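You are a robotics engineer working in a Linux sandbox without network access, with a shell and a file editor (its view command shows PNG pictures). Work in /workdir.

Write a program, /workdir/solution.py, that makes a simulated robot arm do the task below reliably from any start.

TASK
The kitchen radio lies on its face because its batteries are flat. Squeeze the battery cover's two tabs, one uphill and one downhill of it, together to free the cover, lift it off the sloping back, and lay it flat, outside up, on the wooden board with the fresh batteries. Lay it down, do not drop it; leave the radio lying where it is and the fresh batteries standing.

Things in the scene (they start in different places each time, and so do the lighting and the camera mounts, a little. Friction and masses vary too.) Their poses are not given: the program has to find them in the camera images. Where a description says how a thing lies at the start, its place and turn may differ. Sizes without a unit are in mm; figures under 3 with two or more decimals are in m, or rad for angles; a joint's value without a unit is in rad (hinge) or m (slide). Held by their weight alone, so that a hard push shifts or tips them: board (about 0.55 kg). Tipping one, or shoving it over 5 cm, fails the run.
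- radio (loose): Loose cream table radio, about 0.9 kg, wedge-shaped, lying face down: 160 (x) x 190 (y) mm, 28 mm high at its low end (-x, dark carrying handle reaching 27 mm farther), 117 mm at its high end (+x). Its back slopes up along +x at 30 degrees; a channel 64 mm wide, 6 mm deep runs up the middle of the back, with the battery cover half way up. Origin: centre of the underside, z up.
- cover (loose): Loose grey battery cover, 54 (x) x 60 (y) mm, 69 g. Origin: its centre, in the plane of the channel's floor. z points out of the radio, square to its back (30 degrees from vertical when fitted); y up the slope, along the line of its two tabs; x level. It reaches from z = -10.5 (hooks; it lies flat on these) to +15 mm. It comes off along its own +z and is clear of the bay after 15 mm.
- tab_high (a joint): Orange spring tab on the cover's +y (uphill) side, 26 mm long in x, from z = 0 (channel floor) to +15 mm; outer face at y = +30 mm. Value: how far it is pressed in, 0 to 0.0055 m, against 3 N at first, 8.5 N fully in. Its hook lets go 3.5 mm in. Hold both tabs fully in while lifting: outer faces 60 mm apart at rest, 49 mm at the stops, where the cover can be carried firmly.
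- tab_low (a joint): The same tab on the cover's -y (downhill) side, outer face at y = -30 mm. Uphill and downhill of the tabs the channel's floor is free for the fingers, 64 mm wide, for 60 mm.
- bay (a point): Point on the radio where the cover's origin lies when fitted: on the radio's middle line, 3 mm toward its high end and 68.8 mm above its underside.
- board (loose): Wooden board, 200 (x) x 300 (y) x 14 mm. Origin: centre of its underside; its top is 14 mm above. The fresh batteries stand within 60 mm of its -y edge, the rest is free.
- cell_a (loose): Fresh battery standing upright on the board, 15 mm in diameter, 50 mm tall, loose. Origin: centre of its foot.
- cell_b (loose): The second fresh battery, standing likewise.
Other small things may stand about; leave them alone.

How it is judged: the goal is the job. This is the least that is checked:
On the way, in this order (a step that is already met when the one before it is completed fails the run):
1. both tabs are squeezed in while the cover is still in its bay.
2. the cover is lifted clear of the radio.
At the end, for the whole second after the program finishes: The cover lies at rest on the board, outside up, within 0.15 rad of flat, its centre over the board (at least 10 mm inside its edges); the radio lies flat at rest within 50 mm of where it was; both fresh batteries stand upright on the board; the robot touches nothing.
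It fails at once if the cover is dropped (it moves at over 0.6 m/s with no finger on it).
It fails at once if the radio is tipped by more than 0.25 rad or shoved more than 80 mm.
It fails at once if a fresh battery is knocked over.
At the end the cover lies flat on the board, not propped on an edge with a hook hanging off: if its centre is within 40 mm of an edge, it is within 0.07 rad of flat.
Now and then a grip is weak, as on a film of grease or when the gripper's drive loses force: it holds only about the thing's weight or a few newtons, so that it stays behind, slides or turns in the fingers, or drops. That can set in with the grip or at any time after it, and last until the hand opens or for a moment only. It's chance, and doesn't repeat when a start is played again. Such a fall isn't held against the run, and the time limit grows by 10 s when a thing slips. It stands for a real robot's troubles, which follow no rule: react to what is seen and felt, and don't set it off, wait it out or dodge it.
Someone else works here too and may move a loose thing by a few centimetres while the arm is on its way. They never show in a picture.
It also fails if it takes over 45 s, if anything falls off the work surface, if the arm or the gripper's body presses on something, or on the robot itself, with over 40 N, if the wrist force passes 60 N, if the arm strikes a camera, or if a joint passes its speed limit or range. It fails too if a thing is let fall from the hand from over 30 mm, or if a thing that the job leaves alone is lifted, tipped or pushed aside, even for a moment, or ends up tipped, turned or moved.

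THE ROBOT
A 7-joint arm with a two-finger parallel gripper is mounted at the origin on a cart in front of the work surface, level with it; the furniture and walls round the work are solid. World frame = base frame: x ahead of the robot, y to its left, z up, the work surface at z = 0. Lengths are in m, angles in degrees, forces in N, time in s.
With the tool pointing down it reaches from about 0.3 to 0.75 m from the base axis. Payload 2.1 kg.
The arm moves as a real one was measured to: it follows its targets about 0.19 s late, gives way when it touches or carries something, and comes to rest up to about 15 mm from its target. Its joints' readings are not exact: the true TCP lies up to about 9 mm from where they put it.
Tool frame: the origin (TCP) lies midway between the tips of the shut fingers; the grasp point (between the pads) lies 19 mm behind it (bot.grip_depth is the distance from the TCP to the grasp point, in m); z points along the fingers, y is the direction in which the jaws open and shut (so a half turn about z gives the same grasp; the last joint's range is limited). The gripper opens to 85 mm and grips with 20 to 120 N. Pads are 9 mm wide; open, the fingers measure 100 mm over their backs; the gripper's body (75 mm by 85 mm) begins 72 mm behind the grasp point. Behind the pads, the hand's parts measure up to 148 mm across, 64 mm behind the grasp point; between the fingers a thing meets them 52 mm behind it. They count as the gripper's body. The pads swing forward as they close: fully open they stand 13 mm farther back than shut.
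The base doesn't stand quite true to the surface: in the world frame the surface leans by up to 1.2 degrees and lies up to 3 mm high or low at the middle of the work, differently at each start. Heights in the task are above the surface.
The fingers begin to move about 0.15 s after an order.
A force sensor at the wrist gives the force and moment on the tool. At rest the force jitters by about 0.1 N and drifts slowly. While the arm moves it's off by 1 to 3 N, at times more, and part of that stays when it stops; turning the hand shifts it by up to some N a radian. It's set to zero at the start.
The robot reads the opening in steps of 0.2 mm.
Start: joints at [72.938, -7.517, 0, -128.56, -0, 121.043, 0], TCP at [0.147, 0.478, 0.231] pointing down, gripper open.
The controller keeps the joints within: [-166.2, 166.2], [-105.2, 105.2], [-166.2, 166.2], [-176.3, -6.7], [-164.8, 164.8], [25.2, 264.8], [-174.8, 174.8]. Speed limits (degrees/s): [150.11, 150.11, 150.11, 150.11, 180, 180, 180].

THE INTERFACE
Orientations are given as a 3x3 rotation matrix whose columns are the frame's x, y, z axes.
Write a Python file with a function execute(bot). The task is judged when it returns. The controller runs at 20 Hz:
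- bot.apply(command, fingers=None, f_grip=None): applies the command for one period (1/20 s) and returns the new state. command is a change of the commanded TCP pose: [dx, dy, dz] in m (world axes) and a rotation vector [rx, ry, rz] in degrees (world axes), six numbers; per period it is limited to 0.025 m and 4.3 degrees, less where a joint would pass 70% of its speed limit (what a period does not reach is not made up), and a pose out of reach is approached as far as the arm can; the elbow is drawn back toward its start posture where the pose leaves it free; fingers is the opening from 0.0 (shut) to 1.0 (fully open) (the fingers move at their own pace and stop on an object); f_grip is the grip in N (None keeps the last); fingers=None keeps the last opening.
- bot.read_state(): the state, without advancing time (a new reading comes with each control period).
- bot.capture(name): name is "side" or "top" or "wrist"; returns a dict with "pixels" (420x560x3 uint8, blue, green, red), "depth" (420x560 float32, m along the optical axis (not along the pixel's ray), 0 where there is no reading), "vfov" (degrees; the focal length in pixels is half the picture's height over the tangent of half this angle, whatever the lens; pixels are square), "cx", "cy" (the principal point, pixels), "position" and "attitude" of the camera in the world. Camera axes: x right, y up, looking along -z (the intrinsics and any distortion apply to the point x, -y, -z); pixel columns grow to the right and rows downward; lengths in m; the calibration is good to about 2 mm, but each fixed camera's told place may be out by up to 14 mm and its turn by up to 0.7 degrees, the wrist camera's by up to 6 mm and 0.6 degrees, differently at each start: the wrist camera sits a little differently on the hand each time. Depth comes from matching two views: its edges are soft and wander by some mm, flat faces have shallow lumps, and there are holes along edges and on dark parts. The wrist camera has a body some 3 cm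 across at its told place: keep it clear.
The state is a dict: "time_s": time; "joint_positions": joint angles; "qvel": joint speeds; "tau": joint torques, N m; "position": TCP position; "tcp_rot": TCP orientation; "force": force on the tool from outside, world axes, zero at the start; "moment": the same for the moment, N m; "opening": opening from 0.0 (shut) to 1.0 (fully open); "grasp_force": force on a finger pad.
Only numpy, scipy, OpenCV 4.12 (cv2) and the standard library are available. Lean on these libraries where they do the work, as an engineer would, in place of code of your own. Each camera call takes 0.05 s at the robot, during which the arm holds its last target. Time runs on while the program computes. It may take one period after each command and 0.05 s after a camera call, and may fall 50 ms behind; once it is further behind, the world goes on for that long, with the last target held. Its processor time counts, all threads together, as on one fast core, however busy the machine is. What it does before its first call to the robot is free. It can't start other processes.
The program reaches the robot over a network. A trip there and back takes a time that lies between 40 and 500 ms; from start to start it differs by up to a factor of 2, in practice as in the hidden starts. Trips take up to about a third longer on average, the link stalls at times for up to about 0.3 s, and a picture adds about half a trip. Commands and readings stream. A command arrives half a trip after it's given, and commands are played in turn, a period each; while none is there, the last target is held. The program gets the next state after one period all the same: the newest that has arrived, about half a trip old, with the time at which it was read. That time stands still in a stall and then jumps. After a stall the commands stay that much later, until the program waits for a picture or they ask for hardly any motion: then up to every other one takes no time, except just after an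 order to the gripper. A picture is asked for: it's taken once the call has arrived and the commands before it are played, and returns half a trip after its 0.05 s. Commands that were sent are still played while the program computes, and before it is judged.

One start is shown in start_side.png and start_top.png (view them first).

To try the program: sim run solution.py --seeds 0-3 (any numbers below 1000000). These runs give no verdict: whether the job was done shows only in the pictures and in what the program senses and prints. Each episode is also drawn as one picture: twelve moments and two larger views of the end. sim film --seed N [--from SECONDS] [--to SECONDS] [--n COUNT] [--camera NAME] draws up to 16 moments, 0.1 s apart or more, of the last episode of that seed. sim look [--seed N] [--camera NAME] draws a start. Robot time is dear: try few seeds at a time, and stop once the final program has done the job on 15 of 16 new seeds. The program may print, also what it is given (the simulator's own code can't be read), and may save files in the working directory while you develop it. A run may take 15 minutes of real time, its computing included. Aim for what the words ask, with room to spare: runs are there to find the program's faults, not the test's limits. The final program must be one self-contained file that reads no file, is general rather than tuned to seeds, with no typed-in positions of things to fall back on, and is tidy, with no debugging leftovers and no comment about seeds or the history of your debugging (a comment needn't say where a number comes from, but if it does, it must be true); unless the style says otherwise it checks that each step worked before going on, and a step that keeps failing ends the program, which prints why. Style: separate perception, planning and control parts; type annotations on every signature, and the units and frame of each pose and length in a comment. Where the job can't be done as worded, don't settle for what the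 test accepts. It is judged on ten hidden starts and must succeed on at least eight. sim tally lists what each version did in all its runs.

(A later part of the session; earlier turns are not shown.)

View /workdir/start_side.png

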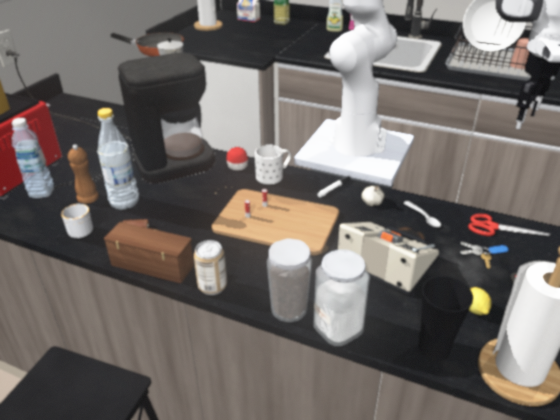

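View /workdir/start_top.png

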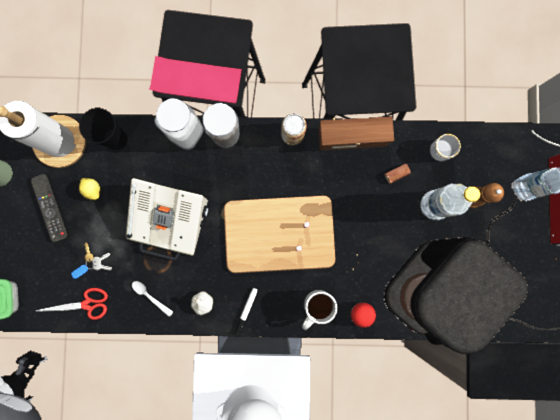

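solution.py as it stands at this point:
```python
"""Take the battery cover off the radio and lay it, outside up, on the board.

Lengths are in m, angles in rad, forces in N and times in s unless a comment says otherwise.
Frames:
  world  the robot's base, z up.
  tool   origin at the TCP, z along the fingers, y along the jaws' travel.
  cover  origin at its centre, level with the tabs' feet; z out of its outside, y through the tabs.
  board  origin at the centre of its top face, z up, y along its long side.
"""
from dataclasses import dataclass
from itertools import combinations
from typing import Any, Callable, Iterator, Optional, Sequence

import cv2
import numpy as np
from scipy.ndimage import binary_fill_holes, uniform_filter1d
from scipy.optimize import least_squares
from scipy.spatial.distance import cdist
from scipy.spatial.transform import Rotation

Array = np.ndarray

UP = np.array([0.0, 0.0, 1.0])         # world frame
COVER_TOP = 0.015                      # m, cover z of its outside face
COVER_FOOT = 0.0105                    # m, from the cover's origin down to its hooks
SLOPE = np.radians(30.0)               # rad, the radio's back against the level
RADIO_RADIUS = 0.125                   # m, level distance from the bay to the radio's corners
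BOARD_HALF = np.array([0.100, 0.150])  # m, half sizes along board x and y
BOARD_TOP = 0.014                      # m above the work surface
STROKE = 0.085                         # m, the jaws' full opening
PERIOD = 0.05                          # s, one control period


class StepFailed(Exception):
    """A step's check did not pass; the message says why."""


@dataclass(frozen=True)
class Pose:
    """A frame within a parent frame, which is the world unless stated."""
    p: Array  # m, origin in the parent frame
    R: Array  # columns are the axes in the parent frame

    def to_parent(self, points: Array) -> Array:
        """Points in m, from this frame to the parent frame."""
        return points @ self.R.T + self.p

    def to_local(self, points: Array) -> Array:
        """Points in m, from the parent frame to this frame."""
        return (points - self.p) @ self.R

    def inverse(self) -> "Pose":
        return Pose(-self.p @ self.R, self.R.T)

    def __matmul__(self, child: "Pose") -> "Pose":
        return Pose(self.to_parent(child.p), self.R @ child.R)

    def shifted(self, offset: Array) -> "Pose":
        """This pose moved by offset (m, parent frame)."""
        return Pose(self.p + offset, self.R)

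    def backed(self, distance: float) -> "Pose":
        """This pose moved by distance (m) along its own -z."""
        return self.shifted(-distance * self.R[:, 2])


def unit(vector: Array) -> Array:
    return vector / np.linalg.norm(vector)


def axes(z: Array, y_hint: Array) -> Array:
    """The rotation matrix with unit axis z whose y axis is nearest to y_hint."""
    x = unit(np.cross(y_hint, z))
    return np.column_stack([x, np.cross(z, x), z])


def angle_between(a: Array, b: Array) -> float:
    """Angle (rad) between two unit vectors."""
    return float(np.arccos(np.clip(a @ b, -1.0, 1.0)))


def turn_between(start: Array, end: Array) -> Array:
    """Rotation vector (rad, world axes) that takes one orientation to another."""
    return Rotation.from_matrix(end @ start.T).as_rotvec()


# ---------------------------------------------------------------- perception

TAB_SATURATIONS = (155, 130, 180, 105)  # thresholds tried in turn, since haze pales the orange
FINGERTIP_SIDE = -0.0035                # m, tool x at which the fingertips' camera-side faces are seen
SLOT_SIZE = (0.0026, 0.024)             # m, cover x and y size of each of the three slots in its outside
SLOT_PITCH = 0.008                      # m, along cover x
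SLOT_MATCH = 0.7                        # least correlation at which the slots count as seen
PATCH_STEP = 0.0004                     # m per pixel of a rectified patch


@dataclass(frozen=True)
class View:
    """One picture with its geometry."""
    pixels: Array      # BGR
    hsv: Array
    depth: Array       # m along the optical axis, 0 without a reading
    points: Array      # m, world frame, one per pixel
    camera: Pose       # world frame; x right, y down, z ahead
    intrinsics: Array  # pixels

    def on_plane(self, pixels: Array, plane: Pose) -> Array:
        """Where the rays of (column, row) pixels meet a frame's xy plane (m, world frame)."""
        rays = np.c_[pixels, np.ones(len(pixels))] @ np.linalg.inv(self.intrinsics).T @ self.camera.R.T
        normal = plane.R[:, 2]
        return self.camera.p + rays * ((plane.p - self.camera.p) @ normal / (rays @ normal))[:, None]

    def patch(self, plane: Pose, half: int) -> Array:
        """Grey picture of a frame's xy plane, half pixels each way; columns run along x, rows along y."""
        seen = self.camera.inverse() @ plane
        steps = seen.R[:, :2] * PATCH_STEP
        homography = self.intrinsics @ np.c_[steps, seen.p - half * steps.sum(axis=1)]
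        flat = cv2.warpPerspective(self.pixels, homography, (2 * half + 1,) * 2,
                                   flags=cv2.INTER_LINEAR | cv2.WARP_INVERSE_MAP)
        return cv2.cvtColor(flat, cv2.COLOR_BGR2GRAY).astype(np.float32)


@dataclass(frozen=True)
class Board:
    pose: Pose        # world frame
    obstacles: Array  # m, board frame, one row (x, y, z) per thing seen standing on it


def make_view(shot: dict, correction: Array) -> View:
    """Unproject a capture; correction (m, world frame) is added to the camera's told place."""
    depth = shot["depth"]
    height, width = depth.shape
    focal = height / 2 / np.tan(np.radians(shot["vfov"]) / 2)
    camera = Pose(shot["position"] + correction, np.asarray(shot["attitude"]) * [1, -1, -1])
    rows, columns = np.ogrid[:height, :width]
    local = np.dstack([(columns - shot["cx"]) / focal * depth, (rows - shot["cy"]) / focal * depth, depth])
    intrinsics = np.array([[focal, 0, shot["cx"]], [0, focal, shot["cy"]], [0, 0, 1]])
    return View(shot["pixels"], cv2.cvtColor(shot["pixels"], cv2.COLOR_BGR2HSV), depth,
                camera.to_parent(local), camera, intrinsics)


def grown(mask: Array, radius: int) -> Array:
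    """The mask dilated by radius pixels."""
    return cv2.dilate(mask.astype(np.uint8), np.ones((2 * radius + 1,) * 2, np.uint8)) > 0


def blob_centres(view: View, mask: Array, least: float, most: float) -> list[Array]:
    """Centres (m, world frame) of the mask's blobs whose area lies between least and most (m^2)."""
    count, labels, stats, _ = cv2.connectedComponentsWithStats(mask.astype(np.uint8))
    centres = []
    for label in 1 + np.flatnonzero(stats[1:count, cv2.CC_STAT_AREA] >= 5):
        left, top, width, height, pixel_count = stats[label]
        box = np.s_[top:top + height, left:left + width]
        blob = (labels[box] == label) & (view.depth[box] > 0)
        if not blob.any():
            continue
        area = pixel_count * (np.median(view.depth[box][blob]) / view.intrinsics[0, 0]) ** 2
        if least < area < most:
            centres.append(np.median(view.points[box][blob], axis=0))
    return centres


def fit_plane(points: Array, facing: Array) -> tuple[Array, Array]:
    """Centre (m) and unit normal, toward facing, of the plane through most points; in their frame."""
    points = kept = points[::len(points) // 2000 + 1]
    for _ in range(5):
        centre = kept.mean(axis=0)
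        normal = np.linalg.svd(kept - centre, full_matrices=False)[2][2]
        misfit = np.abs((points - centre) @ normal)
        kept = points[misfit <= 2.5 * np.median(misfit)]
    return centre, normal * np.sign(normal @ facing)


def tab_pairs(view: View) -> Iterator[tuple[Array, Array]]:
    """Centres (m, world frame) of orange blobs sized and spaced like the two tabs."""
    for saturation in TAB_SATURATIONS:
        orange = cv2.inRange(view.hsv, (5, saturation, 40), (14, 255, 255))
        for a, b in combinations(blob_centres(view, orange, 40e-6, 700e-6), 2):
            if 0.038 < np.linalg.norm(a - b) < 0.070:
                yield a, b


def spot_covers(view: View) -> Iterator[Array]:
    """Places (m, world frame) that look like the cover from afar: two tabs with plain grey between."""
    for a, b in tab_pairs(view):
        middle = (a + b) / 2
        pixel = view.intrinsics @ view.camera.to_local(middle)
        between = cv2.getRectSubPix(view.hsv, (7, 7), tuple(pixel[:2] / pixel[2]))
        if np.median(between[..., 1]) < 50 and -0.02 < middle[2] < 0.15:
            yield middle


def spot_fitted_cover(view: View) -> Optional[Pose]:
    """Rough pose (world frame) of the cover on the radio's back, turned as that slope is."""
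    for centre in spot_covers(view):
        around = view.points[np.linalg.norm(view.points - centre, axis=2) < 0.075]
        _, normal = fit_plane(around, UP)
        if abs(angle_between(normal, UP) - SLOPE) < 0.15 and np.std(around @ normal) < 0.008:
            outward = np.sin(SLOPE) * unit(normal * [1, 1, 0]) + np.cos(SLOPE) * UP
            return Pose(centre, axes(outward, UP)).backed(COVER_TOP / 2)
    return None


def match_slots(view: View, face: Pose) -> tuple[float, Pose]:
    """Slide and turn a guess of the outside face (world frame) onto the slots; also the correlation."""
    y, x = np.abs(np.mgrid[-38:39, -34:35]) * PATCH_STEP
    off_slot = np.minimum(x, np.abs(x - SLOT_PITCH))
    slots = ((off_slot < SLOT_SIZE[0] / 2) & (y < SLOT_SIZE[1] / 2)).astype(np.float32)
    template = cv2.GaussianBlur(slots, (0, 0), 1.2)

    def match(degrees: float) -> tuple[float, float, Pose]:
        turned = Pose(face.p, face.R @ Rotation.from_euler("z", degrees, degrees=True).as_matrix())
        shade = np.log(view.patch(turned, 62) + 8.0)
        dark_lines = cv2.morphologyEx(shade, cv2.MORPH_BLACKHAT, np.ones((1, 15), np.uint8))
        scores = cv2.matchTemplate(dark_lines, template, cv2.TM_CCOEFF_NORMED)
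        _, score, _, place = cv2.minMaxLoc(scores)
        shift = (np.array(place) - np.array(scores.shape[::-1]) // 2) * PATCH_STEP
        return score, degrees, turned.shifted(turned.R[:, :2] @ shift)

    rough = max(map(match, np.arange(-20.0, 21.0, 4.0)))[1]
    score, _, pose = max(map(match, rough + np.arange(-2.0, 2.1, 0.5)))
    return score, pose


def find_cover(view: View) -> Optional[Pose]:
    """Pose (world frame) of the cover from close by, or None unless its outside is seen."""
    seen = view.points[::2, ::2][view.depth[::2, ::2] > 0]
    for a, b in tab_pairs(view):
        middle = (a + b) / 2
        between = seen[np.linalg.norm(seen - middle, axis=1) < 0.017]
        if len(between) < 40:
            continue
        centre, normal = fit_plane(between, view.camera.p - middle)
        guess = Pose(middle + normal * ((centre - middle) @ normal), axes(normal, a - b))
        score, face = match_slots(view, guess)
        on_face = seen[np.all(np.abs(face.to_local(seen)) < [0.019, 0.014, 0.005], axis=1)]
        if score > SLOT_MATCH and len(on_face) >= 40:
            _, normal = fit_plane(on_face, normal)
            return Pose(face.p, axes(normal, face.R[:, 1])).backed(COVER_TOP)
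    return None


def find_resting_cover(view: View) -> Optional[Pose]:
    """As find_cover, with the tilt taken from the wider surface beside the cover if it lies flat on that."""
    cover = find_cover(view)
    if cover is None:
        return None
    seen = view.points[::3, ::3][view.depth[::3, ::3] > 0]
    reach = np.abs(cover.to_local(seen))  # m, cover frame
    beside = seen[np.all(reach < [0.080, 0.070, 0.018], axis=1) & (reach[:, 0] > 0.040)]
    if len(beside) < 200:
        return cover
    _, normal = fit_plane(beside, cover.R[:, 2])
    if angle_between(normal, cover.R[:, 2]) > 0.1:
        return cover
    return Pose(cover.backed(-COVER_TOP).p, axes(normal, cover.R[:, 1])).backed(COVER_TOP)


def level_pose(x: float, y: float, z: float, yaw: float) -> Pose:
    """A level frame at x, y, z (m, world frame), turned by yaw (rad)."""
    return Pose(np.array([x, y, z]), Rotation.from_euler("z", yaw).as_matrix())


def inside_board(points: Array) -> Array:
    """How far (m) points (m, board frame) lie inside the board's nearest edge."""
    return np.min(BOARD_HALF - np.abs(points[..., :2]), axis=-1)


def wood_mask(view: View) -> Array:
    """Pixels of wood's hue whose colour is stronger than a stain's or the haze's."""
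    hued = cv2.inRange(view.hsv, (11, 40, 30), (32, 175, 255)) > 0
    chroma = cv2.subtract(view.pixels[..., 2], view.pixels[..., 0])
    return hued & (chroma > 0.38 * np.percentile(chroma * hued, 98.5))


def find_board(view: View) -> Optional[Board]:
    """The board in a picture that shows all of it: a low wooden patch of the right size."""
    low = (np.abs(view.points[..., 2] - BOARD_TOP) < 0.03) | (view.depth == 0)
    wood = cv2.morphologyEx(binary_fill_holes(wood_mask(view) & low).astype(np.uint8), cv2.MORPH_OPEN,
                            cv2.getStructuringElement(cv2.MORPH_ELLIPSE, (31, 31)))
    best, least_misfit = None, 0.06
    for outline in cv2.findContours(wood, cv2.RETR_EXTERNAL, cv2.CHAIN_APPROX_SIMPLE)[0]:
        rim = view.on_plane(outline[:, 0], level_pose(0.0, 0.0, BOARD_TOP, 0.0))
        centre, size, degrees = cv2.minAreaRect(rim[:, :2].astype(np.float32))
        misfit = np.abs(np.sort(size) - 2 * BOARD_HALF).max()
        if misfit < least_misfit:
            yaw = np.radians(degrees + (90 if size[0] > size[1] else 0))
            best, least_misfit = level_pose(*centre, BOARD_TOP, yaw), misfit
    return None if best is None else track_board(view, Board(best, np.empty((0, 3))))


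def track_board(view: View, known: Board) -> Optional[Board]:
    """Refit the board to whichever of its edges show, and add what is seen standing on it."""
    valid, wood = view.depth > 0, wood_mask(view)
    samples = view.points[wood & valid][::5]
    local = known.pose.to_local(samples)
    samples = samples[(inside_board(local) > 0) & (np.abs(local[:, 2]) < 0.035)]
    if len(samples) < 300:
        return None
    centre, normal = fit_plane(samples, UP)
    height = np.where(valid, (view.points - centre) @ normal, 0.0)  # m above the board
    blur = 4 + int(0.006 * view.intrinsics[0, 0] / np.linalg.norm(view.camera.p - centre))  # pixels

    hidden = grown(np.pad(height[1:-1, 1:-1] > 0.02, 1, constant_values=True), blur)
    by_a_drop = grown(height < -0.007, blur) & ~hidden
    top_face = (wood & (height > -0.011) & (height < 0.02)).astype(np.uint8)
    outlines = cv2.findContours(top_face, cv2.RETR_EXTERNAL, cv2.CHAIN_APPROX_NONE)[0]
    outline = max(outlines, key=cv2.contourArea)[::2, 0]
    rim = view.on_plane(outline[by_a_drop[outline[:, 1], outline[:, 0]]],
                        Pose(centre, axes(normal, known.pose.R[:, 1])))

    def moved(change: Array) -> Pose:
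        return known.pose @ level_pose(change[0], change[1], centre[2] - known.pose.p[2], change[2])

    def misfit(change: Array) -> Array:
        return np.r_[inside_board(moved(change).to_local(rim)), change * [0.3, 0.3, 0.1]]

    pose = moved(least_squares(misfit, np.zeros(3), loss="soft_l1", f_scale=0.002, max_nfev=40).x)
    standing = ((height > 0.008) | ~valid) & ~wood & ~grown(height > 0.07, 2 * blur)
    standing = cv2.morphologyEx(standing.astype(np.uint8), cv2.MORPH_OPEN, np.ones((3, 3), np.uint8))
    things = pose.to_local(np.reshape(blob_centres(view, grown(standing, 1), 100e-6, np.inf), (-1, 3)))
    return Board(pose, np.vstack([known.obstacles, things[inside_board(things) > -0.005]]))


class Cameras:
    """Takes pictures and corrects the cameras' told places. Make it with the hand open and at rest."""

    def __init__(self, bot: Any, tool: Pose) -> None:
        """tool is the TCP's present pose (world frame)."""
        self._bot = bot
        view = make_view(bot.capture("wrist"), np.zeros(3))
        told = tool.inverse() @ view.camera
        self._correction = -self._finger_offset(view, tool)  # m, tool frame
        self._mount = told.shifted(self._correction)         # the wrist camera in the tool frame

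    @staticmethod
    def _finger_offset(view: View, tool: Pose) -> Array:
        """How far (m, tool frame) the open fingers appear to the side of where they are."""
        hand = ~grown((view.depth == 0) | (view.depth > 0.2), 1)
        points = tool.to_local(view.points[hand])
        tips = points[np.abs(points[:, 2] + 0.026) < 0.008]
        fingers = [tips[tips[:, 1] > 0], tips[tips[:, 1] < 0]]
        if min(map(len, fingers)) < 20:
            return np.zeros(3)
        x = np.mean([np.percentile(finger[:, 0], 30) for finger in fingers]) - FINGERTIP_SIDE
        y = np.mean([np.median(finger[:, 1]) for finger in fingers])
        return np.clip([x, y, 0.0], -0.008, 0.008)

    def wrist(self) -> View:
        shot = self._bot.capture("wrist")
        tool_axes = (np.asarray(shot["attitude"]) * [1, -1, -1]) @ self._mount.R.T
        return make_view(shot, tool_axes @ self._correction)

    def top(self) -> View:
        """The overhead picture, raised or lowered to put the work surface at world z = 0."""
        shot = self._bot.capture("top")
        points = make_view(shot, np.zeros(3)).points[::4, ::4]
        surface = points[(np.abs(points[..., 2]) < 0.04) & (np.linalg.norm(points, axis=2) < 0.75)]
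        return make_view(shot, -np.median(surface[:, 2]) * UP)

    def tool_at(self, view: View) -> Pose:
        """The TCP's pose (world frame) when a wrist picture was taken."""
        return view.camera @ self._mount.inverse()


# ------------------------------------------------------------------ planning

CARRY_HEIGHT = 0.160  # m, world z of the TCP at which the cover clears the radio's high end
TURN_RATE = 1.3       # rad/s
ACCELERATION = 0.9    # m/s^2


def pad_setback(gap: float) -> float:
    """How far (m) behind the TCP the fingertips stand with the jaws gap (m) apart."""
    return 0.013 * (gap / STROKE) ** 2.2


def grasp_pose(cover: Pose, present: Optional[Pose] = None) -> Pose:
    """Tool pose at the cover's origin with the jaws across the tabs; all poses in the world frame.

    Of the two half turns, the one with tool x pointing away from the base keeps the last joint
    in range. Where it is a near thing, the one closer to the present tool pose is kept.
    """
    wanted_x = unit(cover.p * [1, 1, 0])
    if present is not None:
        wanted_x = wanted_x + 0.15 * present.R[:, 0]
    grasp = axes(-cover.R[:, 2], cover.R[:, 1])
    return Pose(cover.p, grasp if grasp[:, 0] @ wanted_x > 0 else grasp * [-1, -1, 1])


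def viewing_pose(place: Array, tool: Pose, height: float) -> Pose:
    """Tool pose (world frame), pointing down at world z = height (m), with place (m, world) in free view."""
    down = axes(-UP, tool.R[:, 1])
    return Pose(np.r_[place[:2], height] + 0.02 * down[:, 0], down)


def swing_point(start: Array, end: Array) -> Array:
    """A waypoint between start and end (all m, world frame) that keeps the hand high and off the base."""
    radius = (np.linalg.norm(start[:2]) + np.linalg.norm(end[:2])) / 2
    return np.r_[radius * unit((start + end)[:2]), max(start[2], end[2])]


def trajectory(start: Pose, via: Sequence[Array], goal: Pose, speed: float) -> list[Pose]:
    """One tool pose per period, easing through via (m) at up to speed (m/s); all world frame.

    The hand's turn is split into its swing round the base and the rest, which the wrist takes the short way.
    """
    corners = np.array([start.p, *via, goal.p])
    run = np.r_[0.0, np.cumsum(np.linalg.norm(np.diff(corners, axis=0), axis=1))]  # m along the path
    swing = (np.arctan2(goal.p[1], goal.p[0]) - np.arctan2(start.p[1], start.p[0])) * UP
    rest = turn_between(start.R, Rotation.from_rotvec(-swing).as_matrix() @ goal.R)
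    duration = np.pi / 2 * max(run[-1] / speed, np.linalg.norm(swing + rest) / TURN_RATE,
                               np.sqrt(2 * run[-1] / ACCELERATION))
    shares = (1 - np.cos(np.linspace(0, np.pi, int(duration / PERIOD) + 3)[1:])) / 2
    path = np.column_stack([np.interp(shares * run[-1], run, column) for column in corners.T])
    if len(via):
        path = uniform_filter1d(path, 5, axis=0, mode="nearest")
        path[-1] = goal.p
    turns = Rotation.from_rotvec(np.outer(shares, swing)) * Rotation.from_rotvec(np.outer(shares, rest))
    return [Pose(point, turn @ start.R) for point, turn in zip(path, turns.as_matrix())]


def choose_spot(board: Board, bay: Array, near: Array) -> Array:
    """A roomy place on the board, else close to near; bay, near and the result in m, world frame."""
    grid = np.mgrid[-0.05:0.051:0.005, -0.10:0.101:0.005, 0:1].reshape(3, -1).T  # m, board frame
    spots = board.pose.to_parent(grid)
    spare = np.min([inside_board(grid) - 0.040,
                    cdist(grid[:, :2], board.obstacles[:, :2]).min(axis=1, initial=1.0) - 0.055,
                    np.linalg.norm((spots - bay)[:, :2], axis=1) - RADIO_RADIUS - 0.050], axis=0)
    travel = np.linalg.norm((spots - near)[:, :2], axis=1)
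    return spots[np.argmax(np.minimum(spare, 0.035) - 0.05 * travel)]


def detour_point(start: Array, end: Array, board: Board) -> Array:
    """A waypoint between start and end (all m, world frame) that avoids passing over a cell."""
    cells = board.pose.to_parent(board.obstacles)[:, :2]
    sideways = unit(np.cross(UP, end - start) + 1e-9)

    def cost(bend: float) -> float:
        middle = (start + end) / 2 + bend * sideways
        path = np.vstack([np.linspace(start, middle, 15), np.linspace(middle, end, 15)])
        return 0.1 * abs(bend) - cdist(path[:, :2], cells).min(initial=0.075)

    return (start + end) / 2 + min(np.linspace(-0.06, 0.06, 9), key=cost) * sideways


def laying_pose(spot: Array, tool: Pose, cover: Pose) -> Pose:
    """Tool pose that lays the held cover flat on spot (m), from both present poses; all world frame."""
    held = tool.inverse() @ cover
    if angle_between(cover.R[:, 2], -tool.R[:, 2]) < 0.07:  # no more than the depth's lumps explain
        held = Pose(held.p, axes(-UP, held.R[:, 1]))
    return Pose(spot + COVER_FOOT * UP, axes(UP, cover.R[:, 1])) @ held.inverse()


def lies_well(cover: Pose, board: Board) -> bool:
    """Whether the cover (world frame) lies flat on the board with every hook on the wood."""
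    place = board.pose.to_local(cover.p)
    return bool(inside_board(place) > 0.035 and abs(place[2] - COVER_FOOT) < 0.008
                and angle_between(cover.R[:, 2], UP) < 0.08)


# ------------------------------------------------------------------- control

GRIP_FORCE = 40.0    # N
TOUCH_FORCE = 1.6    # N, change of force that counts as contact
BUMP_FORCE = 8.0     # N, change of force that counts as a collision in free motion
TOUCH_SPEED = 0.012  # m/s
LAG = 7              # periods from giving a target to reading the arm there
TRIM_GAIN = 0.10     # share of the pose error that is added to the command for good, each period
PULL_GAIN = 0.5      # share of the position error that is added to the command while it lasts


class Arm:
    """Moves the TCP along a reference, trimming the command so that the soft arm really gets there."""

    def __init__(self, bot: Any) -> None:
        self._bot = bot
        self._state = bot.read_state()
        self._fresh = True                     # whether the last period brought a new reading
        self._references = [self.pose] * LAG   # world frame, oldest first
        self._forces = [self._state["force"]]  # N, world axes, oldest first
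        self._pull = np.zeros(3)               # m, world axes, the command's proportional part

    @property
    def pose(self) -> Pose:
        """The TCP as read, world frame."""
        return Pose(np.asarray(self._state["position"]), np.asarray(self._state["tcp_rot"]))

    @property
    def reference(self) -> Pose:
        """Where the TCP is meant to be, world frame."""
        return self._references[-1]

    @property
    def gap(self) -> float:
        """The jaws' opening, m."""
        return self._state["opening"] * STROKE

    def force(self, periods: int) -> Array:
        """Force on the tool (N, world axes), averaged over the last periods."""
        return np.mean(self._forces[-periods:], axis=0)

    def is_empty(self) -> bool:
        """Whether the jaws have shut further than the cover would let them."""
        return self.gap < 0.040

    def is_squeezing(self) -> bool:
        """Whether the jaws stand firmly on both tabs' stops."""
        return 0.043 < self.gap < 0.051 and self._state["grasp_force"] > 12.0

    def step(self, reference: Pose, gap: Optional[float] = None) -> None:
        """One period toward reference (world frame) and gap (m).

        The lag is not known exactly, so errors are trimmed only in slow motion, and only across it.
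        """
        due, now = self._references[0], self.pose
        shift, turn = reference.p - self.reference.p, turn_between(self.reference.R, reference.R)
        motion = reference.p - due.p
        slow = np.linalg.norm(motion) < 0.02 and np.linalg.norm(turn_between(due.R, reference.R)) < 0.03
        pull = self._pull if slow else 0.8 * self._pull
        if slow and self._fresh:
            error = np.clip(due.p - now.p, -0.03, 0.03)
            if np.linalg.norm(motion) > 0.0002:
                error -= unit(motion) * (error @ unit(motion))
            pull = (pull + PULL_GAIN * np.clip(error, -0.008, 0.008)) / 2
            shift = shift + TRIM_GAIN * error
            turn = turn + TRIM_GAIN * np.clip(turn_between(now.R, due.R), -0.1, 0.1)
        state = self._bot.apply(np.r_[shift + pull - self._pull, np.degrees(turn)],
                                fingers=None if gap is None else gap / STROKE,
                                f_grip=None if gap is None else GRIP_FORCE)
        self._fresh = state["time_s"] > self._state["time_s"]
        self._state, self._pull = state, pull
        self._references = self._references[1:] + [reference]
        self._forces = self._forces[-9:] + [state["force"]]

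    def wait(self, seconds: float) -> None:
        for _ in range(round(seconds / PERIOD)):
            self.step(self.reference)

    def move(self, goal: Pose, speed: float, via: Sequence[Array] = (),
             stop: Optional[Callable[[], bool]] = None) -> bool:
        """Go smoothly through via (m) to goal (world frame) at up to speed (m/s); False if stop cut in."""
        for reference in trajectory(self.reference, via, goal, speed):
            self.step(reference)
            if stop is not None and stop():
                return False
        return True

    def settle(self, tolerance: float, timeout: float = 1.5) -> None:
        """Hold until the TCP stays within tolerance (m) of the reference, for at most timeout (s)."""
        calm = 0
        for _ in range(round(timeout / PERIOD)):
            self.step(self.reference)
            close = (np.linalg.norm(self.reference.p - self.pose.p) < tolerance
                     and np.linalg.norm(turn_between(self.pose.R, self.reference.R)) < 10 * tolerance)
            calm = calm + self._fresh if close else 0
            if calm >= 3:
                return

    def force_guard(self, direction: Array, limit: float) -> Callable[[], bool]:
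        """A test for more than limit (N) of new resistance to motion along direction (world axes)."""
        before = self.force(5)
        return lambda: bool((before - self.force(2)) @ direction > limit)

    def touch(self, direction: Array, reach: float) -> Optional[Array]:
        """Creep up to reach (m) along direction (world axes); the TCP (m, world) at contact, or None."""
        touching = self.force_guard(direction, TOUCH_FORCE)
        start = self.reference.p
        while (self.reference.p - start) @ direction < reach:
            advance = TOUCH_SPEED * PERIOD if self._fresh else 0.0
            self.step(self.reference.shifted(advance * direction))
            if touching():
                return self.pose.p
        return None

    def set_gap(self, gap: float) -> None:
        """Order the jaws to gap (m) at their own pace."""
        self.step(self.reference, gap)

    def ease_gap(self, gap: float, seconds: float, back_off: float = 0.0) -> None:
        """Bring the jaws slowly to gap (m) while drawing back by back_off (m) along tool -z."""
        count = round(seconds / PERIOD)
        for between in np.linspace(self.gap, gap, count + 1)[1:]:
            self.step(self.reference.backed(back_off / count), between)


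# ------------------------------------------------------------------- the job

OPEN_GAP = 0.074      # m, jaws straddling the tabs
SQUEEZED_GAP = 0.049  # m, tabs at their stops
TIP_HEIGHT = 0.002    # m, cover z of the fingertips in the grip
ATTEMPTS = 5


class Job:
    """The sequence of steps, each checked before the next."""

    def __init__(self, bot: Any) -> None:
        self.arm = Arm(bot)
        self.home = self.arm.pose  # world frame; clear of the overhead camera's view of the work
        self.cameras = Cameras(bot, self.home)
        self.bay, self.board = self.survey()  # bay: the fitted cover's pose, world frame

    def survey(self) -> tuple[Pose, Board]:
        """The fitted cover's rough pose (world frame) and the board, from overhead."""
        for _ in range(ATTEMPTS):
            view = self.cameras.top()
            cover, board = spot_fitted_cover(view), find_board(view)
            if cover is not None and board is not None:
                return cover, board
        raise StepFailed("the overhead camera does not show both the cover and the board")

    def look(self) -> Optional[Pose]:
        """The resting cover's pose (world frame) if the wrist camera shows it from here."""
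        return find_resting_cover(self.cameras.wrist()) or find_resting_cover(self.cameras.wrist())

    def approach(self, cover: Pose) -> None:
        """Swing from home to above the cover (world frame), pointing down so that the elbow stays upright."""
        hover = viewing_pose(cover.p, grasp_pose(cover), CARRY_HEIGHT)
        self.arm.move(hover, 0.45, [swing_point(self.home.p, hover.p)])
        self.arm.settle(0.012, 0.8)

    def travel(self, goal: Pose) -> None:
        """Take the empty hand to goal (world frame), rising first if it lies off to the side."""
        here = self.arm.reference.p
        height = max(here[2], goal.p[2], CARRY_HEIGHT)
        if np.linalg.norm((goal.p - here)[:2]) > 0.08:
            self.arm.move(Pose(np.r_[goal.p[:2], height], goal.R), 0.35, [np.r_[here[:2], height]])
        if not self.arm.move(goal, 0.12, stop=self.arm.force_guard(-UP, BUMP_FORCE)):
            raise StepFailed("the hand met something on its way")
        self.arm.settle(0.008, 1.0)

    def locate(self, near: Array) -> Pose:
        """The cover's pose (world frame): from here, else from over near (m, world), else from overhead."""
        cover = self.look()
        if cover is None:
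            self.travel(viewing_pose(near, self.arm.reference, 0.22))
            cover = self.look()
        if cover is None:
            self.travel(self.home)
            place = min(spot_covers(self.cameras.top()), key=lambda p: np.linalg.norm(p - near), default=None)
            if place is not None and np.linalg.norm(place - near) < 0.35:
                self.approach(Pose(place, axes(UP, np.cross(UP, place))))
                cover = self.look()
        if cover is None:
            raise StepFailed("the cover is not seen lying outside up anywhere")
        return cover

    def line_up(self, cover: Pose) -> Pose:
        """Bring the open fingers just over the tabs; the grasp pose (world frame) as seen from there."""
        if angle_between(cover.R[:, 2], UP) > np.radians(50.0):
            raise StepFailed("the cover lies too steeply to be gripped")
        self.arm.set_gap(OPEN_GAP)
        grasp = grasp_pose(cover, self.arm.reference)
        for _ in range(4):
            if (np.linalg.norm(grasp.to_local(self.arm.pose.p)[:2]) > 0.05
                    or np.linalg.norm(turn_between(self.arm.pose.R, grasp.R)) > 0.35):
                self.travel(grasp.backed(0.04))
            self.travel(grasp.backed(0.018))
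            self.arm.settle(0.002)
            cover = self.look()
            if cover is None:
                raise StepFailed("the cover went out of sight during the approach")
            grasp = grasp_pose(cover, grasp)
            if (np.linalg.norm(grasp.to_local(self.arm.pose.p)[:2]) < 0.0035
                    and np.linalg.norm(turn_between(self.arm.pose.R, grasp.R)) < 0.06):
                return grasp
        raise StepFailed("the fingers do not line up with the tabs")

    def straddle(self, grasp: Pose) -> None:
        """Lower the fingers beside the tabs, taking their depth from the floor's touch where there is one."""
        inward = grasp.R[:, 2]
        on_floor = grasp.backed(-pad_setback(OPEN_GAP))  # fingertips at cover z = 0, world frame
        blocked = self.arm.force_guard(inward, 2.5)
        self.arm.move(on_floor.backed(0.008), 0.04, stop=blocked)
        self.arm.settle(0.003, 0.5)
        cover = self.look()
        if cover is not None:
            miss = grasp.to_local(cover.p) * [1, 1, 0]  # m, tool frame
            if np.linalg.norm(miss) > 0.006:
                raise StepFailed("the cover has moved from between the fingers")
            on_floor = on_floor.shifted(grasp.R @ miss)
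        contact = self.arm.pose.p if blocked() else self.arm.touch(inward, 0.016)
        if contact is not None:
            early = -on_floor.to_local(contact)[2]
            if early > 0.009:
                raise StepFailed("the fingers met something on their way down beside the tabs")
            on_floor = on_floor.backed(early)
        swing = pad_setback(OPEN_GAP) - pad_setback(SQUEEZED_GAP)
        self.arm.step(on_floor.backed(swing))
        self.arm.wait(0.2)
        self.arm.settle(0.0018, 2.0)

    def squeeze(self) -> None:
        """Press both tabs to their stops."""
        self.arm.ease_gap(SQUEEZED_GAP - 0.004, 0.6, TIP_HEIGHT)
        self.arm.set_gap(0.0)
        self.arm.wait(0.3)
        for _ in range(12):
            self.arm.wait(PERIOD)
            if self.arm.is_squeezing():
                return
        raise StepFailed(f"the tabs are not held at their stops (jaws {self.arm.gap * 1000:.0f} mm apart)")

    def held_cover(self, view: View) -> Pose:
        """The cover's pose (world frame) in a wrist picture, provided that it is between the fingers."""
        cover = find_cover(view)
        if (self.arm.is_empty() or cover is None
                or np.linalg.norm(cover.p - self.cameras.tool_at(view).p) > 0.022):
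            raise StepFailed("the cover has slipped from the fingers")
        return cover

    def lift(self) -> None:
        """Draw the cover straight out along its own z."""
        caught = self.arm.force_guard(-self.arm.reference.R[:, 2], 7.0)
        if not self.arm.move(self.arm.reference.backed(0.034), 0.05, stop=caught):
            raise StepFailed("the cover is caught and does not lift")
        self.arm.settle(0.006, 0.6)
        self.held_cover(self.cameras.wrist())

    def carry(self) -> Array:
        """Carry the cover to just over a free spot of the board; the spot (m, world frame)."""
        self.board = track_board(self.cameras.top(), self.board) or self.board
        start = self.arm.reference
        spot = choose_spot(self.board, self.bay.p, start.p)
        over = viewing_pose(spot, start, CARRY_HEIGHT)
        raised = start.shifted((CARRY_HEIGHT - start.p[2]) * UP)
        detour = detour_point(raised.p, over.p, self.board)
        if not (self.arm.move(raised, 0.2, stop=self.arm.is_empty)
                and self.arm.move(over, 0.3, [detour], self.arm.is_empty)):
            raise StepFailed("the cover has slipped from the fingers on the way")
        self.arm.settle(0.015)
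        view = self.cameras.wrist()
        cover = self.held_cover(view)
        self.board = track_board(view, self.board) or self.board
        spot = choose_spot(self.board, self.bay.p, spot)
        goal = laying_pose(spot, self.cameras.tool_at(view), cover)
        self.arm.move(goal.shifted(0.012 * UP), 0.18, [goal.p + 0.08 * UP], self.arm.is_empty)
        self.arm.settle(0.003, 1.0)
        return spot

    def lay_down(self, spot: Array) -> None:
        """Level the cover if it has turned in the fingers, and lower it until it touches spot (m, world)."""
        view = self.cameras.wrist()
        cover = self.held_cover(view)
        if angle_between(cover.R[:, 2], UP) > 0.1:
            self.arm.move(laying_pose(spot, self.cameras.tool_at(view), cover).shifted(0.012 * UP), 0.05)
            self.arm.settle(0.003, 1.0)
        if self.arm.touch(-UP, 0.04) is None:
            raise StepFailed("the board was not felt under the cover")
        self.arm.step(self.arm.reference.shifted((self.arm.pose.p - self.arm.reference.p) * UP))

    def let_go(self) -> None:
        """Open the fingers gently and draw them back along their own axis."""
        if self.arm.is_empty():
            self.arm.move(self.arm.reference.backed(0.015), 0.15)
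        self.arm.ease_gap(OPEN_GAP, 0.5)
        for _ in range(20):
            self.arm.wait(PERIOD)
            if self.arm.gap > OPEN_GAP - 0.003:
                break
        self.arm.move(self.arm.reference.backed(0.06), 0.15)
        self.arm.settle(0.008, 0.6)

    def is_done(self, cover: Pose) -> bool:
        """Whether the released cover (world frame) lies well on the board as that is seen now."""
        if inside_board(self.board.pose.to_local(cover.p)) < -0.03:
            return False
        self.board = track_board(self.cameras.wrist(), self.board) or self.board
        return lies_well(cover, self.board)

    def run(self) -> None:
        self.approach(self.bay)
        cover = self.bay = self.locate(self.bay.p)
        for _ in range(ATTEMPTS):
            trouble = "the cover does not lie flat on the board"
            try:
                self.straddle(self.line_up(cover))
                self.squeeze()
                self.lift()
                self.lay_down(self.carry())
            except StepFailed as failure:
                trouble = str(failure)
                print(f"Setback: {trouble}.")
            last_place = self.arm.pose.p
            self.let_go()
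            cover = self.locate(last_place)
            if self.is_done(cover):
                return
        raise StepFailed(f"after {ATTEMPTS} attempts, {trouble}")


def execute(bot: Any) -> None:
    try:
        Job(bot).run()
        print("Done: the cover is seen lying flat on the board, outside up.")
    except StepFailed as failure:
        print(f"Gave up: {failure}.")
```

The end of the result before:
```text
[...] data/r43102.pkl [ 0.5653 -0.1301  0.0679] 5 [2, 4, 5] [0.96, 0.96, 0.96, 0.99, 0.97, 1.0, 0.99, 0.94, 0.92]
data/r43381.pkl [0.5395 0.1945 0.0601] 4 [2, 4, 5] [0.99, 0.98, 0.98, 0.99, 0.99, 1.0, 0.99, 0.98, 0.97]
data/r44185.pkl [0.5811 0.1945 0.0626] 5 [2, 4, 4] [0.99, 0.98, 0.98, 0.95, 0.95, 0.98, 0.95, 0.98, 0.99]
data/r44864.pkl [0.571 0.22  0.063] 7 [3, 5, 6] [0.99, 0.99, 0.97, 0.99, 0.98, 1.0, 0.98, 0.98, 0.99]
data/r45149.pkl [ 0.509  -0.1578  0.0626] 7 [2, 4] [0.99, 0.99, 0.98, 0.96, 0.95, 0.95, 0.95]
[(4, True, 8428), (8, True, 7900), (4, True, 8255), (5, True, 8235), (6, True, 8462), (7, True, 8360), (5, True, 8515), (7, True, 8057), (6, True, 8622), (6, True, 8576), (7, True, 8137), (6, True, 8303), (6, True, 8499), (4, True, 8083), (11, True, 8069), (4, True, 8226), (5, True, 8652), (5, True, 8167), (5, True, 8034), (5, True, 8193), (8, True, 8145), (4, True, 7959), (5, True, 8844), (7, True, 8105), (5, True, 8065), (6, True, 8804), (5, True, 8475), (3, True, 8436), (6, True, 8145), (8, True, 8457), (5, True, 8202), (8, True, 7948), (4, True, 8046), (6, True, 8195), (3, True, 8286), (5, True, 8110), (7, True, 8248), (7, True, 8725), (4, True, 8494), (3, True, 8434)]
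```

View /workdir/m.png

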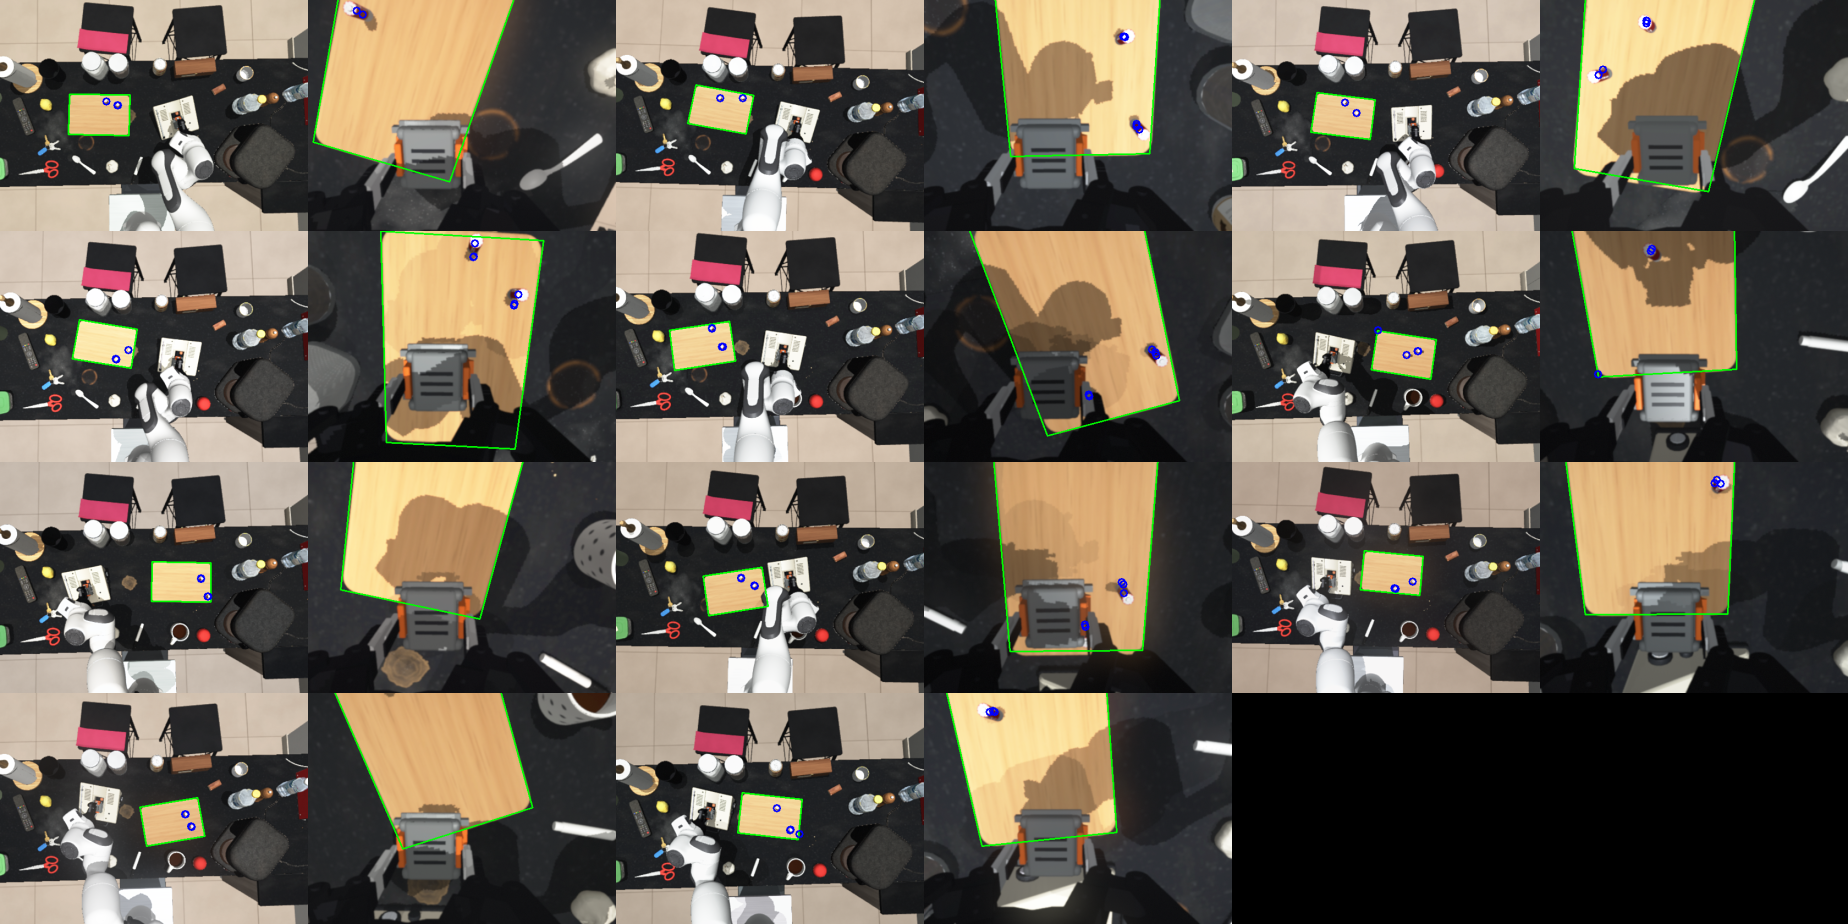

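```bash
cd /workdir; cat > ed.py <<'E'
s=open('solution.py').read()
def rep(a,b):
    global s
    assert s.count(a)==1,a
    s=s.replace(a,b);open('solution.py','w').write(s)
def cut(a,b,new):
    global s
    i=s.index(a);j=s.index(b,i);s=s[:i]+new+s[j:];open('solution.py','w').write(s)
E
python3 - <<'E'
from ed import *
rep('''    return Board(pose, np.vstack([known.obstacles, things[inside_board(things) > -0.005]]))''','''    on_board = inside_board(things) > np.where(things[:, 2] > 0.006, -0.005, 0.008)
    return Board(pose, np.vstack([known.obstacles, things[on_board]]))''')
rep('''        self.board = track_board(self.cameras.wrist(), self.board) or self.board
        return lies_well(cover, self.board)''','''        return lies_well(cover, track_board(self.cameras.wrist(), self.board) or self.board)''')
rep('''def match_slots(''','''def spot_loose_cover(view: View, near: Array) -> Optional[Array]:
    """Rough place of a cover that fell from near and lies clear of tall things; both in m, world frame."""
    tall = view.points[(view.points[..., 2] > 0.15) & (view.depth > 0)][::5, :2]
    places = [place for place in spot_covers(view)
              if np.linalg.norm(place - near) < 0.35 and cdist([place[:2]], tall).min(initial=1.0) > 0.11]
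    return min(places, key=lambda place: np.linalg.norm(place - near), default=None)


def match_slots(''')
cut("            place = min(spot_covers","                self.approach(Pose","            place = spot_loose_cover(self.cameras.top(), near)\n            if place is not None:\n")
E
cat > inj.py <<'E'

_st={'n':None}
_lift=Job.lift
def _l(self):
    if _st['n'] is None:_st['n']=0
    return _lift(self)
Job.lift=_l
_ap=_Rec.apply
def _a(s,c,fingers=None,f_grip=None):
    if _st['n'] is not None:
        _st['n']+=1
        if fingers is None and _st['n']==AT:fingers=.73
        if fingers is None and _st['n']==AT+DUR:fingers=0.
    return _ap(s,c,fingers,f_grip)
_Rec.apply=_a
E
cat > inj.sh <<'E'
(cat solution.py rec.py inj.py; echo "AT=$2;DUR=$3") > devi.py; sim run devi.py --seeds $1 | cut -c1-150
E
sh inj.sh 11 1 22; sh inj.sh 13 30 4; sh inj.sh 14 62 4
```

```text
seed 11: ran (36.43 s, 0.17 s of it while the program computed)
  peaks (forces smoothed over 0.04 s; joint_speed as a share of its limit): {'wrist_N': 4.45, 'joint_speed': 0.69}
  printed:
    2.2 look -> [510.6 213.5  65.2] intool [-3.  28.7 93.3] tilt [ -0.3 -29.5] 1.3 err [ 9.7  4.5 -1.6] gap 85.0 gf 0 
    6.0 look -> [507.9 213.8  64.6] intool [-3.9 -4.1 14.5] tilt [0.8 0.6] 0.2 err [-3.3 -1.5 -2.6] gap 74.0 gf 0 
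    7.3 look -> [507.7 213.9  64.4] intool [-1.3 -0.1 17.7] tilt [0.1 0.3] -0.1 err [-1.3  0.3 -0.4] gap 74.0 gf 0 
    8.8 look -> [507.8 213.7  64.4] intool [ 1.3 -1.1  6.2] tilt [-0.6 -0. ] -0.6 err [ 1.6 -1.2  7.6] gap 74.0 gf 0 
    10.2 touch -> [511.4 212.8  56.9] err [0.1 0.4 8.1] gap 74.0 gf 4 
    12.2 straddle -> None err [-1.3  0.5 -0.2] gap 74.0 gf 0 
    13.2 squeeze -> None err [0.  0.4 1.4] gap 46.1 gf 41 [  31   10   -7 -139  -72  160   18]
    14.5 held_cover -> None err [ 0.7 -0.4 -2.8] gap 62.1 gf 0 
    Setback: the cover has slipped from the fingers.
    16.5 look -> [506.8 214.1  64.7] intool [-1.  -6.  93.3] tilt [-0.   0.3] 0.1 err [-1.1 -4.6  0.7] gap 74.0 gf 0 
    16.5 is_done -> False err [-1.1 -4.6  0.7] gap 74.0 gf 0 
    19.3 look -> [507.5 212.7  64.5] intool [-1.2 -0.2 18.1] tilt [0.3 0.3] 1.0 err [ 0.1 -0.9 -0.5] gap 74.0 gf 0 
    20.9 look -> [507.3 212.5  64.3] intool [-1.4 -0.7  1. ] tilt [-0.1 -0.1] -0.6 err [-1.2 -0.5  2.4] gap 74.0 gf 0 
    22.1 touch -> [511.8 211.2  57.4] err [ 0.2 -0.4  5.7] gap 74.0 gf 1 
    24.0 straddle -> None err [-1.8 -0.1 -0.1] gap 74.0 gf 0 
    25.0 squeeze -> None err [-0.9  0.2  2.1] gap 46.1 gf 41 [  29   10   -4 -140  -73  161   17]
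    26.4 held_cover -> [491.6 214.7  89.9] intool [-1.1 -0.6  0.7] tilt [0.1 0. ] -0.4 err [ 1.1  0.1 -2.6] gap 46.1 gf 41 
    29.2 held_cover -> [462.9 -81.8 161.4] intool [-6.7  2.5  2.9] tilt [0.2 0.5] -0.7 err [2.8 9.6 4.3] gap 46.1 gf 41 
    31.2 carry -> [487.6 -99.8  13.1] err [ 0.4 -0.4  2.5] gap 46.1 gf 41 
    31.2 held_cover -> [ 488.2 -100.5   38.1] intool [-1.1  0.6  1.2] tilt [0.2 0.1] -0.3 err [ 0.4 -0.4  2.5] gap 46.1 gf 41 
    32.9 touch -> [488.5 -97.7  23.8] err [-1.4 -0.7  6.2] gap 46.1 gf 41 
    33.0 lay_down -> None err [-1.2 -0.9 -0. ] gap 46.1 gf 41 [  -3   13   -7 -137    4  151  -90]
    34.6 look -> [ 488.  -100.5   22.9] intool [-2.8 -4.6 60. ] tilt [0.6 0.4] -0.0 err [-1.  -4.4 -0.9] gap 74.0 gf 0 
    34.6 is_done -> True err [-1.  -4.4 -0.9] gap 74.0 gf 0 
    Done: the cover is seen lying flat on the board, outside up.
    rec 39539
seed 11 drawn, picture: /workdir/pics/film_20_11.png
1 run
seed 13: stopped at 45.00 s: out of time (45.0 s)
  peaks (forces smoothed over 0.04 s; joint_speed as a share of its limit): {'wrist_N': 8.84, 'joint_speed': 0.68}
  printed:
    4.0 look -> [ 502.9 -142.5   75.1] intool [-4.9 -3.9 83.9] tilt [-1.7 29.6] -4.0 err [ -0.6 -10.1  -1.1] gap 85.0 gf 0 
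    7.1 look -> [ 497.4 -142.7   73.9] intool [ 1.4  4.  15.7] tilt [-0.5 -0.1] -1.1 err [ 0.6 -1.2 -0.6] gap 74.0 gf 0 
    9.0 look -> [ 497.2 -142.6   73.5] intool [-0.4  1.3 17. ] tilt [ 0.1 -0.1] 1.1 err [-0.3  0.9 -1.2] gap 74.0 gf 0 
    10.4 look -> [ 497.2 -142.5   73.5] intool [ 0.4 -1.   6.6] tilt [0.3 0. ] -0.6 err [ 0.5 -1.   8.2] gap 74.0 gf 0 
    12.0 touch -> None err [-2.2 -0.1  8.7] gap 74.0 gf 0 
    13.3 straddle -> None err [-0.3  0.2  0.6] gap 74.0 gf 0 
    14.3 squeeze -> None err [0.8 0.7 1.9] gap 45.7 gf 42 [  11    7  -17 -142  107  179  -15]
    15.8 held_cover -> [ 480.8 -138.3   99.4] intool [ 0.4  0.2 -2.1] tilt [-0.1  0.2] 0.0 err [ 2.1 -1.4 -3.5] gap 45.7 gf 42 
    16.7 carry -> None err [ -3.5  -9.9 -35.3] gap 35.0 gf 0 
    Setback: the cover has slipped from the fingers on the way.
    18.9 look -> [ 450.5 -133.    56.5] intool [ -1.4  82.  145.5] tilt [ 0.4 -6.1] -0.5 err [ 1.3  4.  -0.1] gap 74.0 gf 0 
    18.9 is_done -> False err [ 1.3  4.  -0.1] gap 74.0 gf 0 
    23.7 look -> [ 449.8 -133.8   55.4] intool [-3.2  2.9 14.1] tilt [-0.3  6.5] -0.8 err [-3.8  2.1 -4.8] gap 74.0 gf 0 
    25.4 look -> [ 447.2 -133.7   54.1] intool [-1.   2.7 18.2] tilt [-0.4 -0.3] -0.3 err [-1.3 -0.2  0.4] gap 74.0 gf 0 
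    26.6 look -> [ 445.9 -133.4   53.4] intool [-1.7  1.4 -0.6] tilt [-0.  -5.7] -0.2 err [-1.6 -0.1  1. ] gap 74.0 gf 0 
    28.2 touch -> None err [-0.1  0.1  5.5] gap 74.0 gf 0 
    30.4 straddle -> None err [0.7 1.1 2.3] gap 74.0 gf 0 
    31.4 squeeze -> None err [-0.3  7.4  3. ] gap 45.9 gf 40 [  18    5  -27 -146  130  177  -41]
    Setback: the cover is caught and does not lift.
    34.4 look -> [ 426.7 -126.7   56.1] intool [-3.4 10.8 67.2] tilt [0.6 0.2] -0.5 err [  1.3  -5.2 -10. ] gap 74.0 gf 0 
    34.4 is_done -> False err [  1.3  -5.2 -10. ] gap 74.0 gf 0 
    37.0 look -> [ 424.3 -127.4   54.4] intool [ 1.4  3.4 17. ] tilt [-0.1 -0. ] -0.8 err [ 0.4  0.6 -1.3] gap 74.0 gf 0 
    38.4 look -> [ 424.  -127.1   54.4] intool [-1.1  1.5 17.1] tilt [ 0.2 -0. ] -1.0 err [-0.8  1.2 -0.8] gap 74.0 gf 0 
    39.9 look -> [ 423.7 -127.1   54. ] intool [-2.6  0.9  3.4] tilt [-0.2 -0.3] -0.3 err [-2.6  0.5  4.9] gap 74.0 gf 0 
    41.5 touch -> None err [ 0.  -0.1  6.5] gap 74.0 gf 0 
    42.6 straddle -> None err [-1.1  0.8  1.2] gap 74.0 gf 0 
    43.6 squeeze -> None err [0.5 5.9 2.8] gap 45.7 gf 41 [  -2    1   -7 -149  139  177  -51]
    rec 44926
seed 13 drawn, picture: /workdir/pics/film_21_13.png
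1 run
seed 14: ran (22.38 s)
  peaks (forces smoothed over 0.04 s; joint_speed as a share of its limit): {'wrist_N': 4.8, 'joint_speed': 0.68}
  printed:
    3.7 look -> [ 545.3 -173.7   75.3] intool [ 2.6 -9.4 83.1] tilt [-0.5 30.1] 0.4 err [ 0.9 -9.8 -1.6] gap 85.0 gf 0 
    6.7 look -> [ 541.5 -174.2   73.5] intool [ 0.6  4.3 17.1] tilt [-0.6 -0.7] 0.6 err [ 1.   0.  -0.4] gap 74.0 gf 0 
    8.2 look -> [ 541.4 -174.    73.5] intool [-1.4  0.1 16.5] tilt [-0. -0.] -0.0 err [-1.2  0.  -1.5] gap 74.0 gf 0 
    9.7 look -> [ 541.6 -174.2   73.4] intool [-1. -0.  3.] tilt [0.  0.3] -0.0 err [-1.3  0.1  4.4] gap 74.0 gf 0 
    11.3 touch -> None err [ 0.  -0.1  6.2] gap 74.0 gf 0 
    12.7 straddle -> None err [-1.1 -1.   0.4] gap 74.0 gf 0 
    13.7 squeeze -> None err [-1.7 -0.2  1.8] gap 45.7 gf 42 [ -20   11    4 -138   76  167  -13]
    15.1 held_cover -> [ 525.8 -174.5   98.6] intool [-1.7  1.  -0.7] tilt [0.4 0.2] -0.2 err [ 0.8  0.4 -3.4] gap 45.7 gf 41 
    18.1 held_cover -> None err [ 5.7 -8.5  4.5] gap 0.2 gf 0 
    18.1 carry -> None err [ 5.7 -8.5  4.5] gap 0.2 gf 0 
    Setback: the cover has slipped from the fingers.
    20.6 look -> [480.  70.  30.] intool [ 15.8  28.6 204.3] tilt [0.5 0.2] -6.2 err [-2.  -2.5 -0.8] gap 74.0 gf 0 
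    20.6 is_done -> True err [-2.  -2.5 -0.8] gap 74.0 gf 0 
    Done: the cover is seen lying flat on the board, outside up.
    rec 39539
seed 14 drawn, picture: /workdir/pics/film_22_14.png
1 run
```

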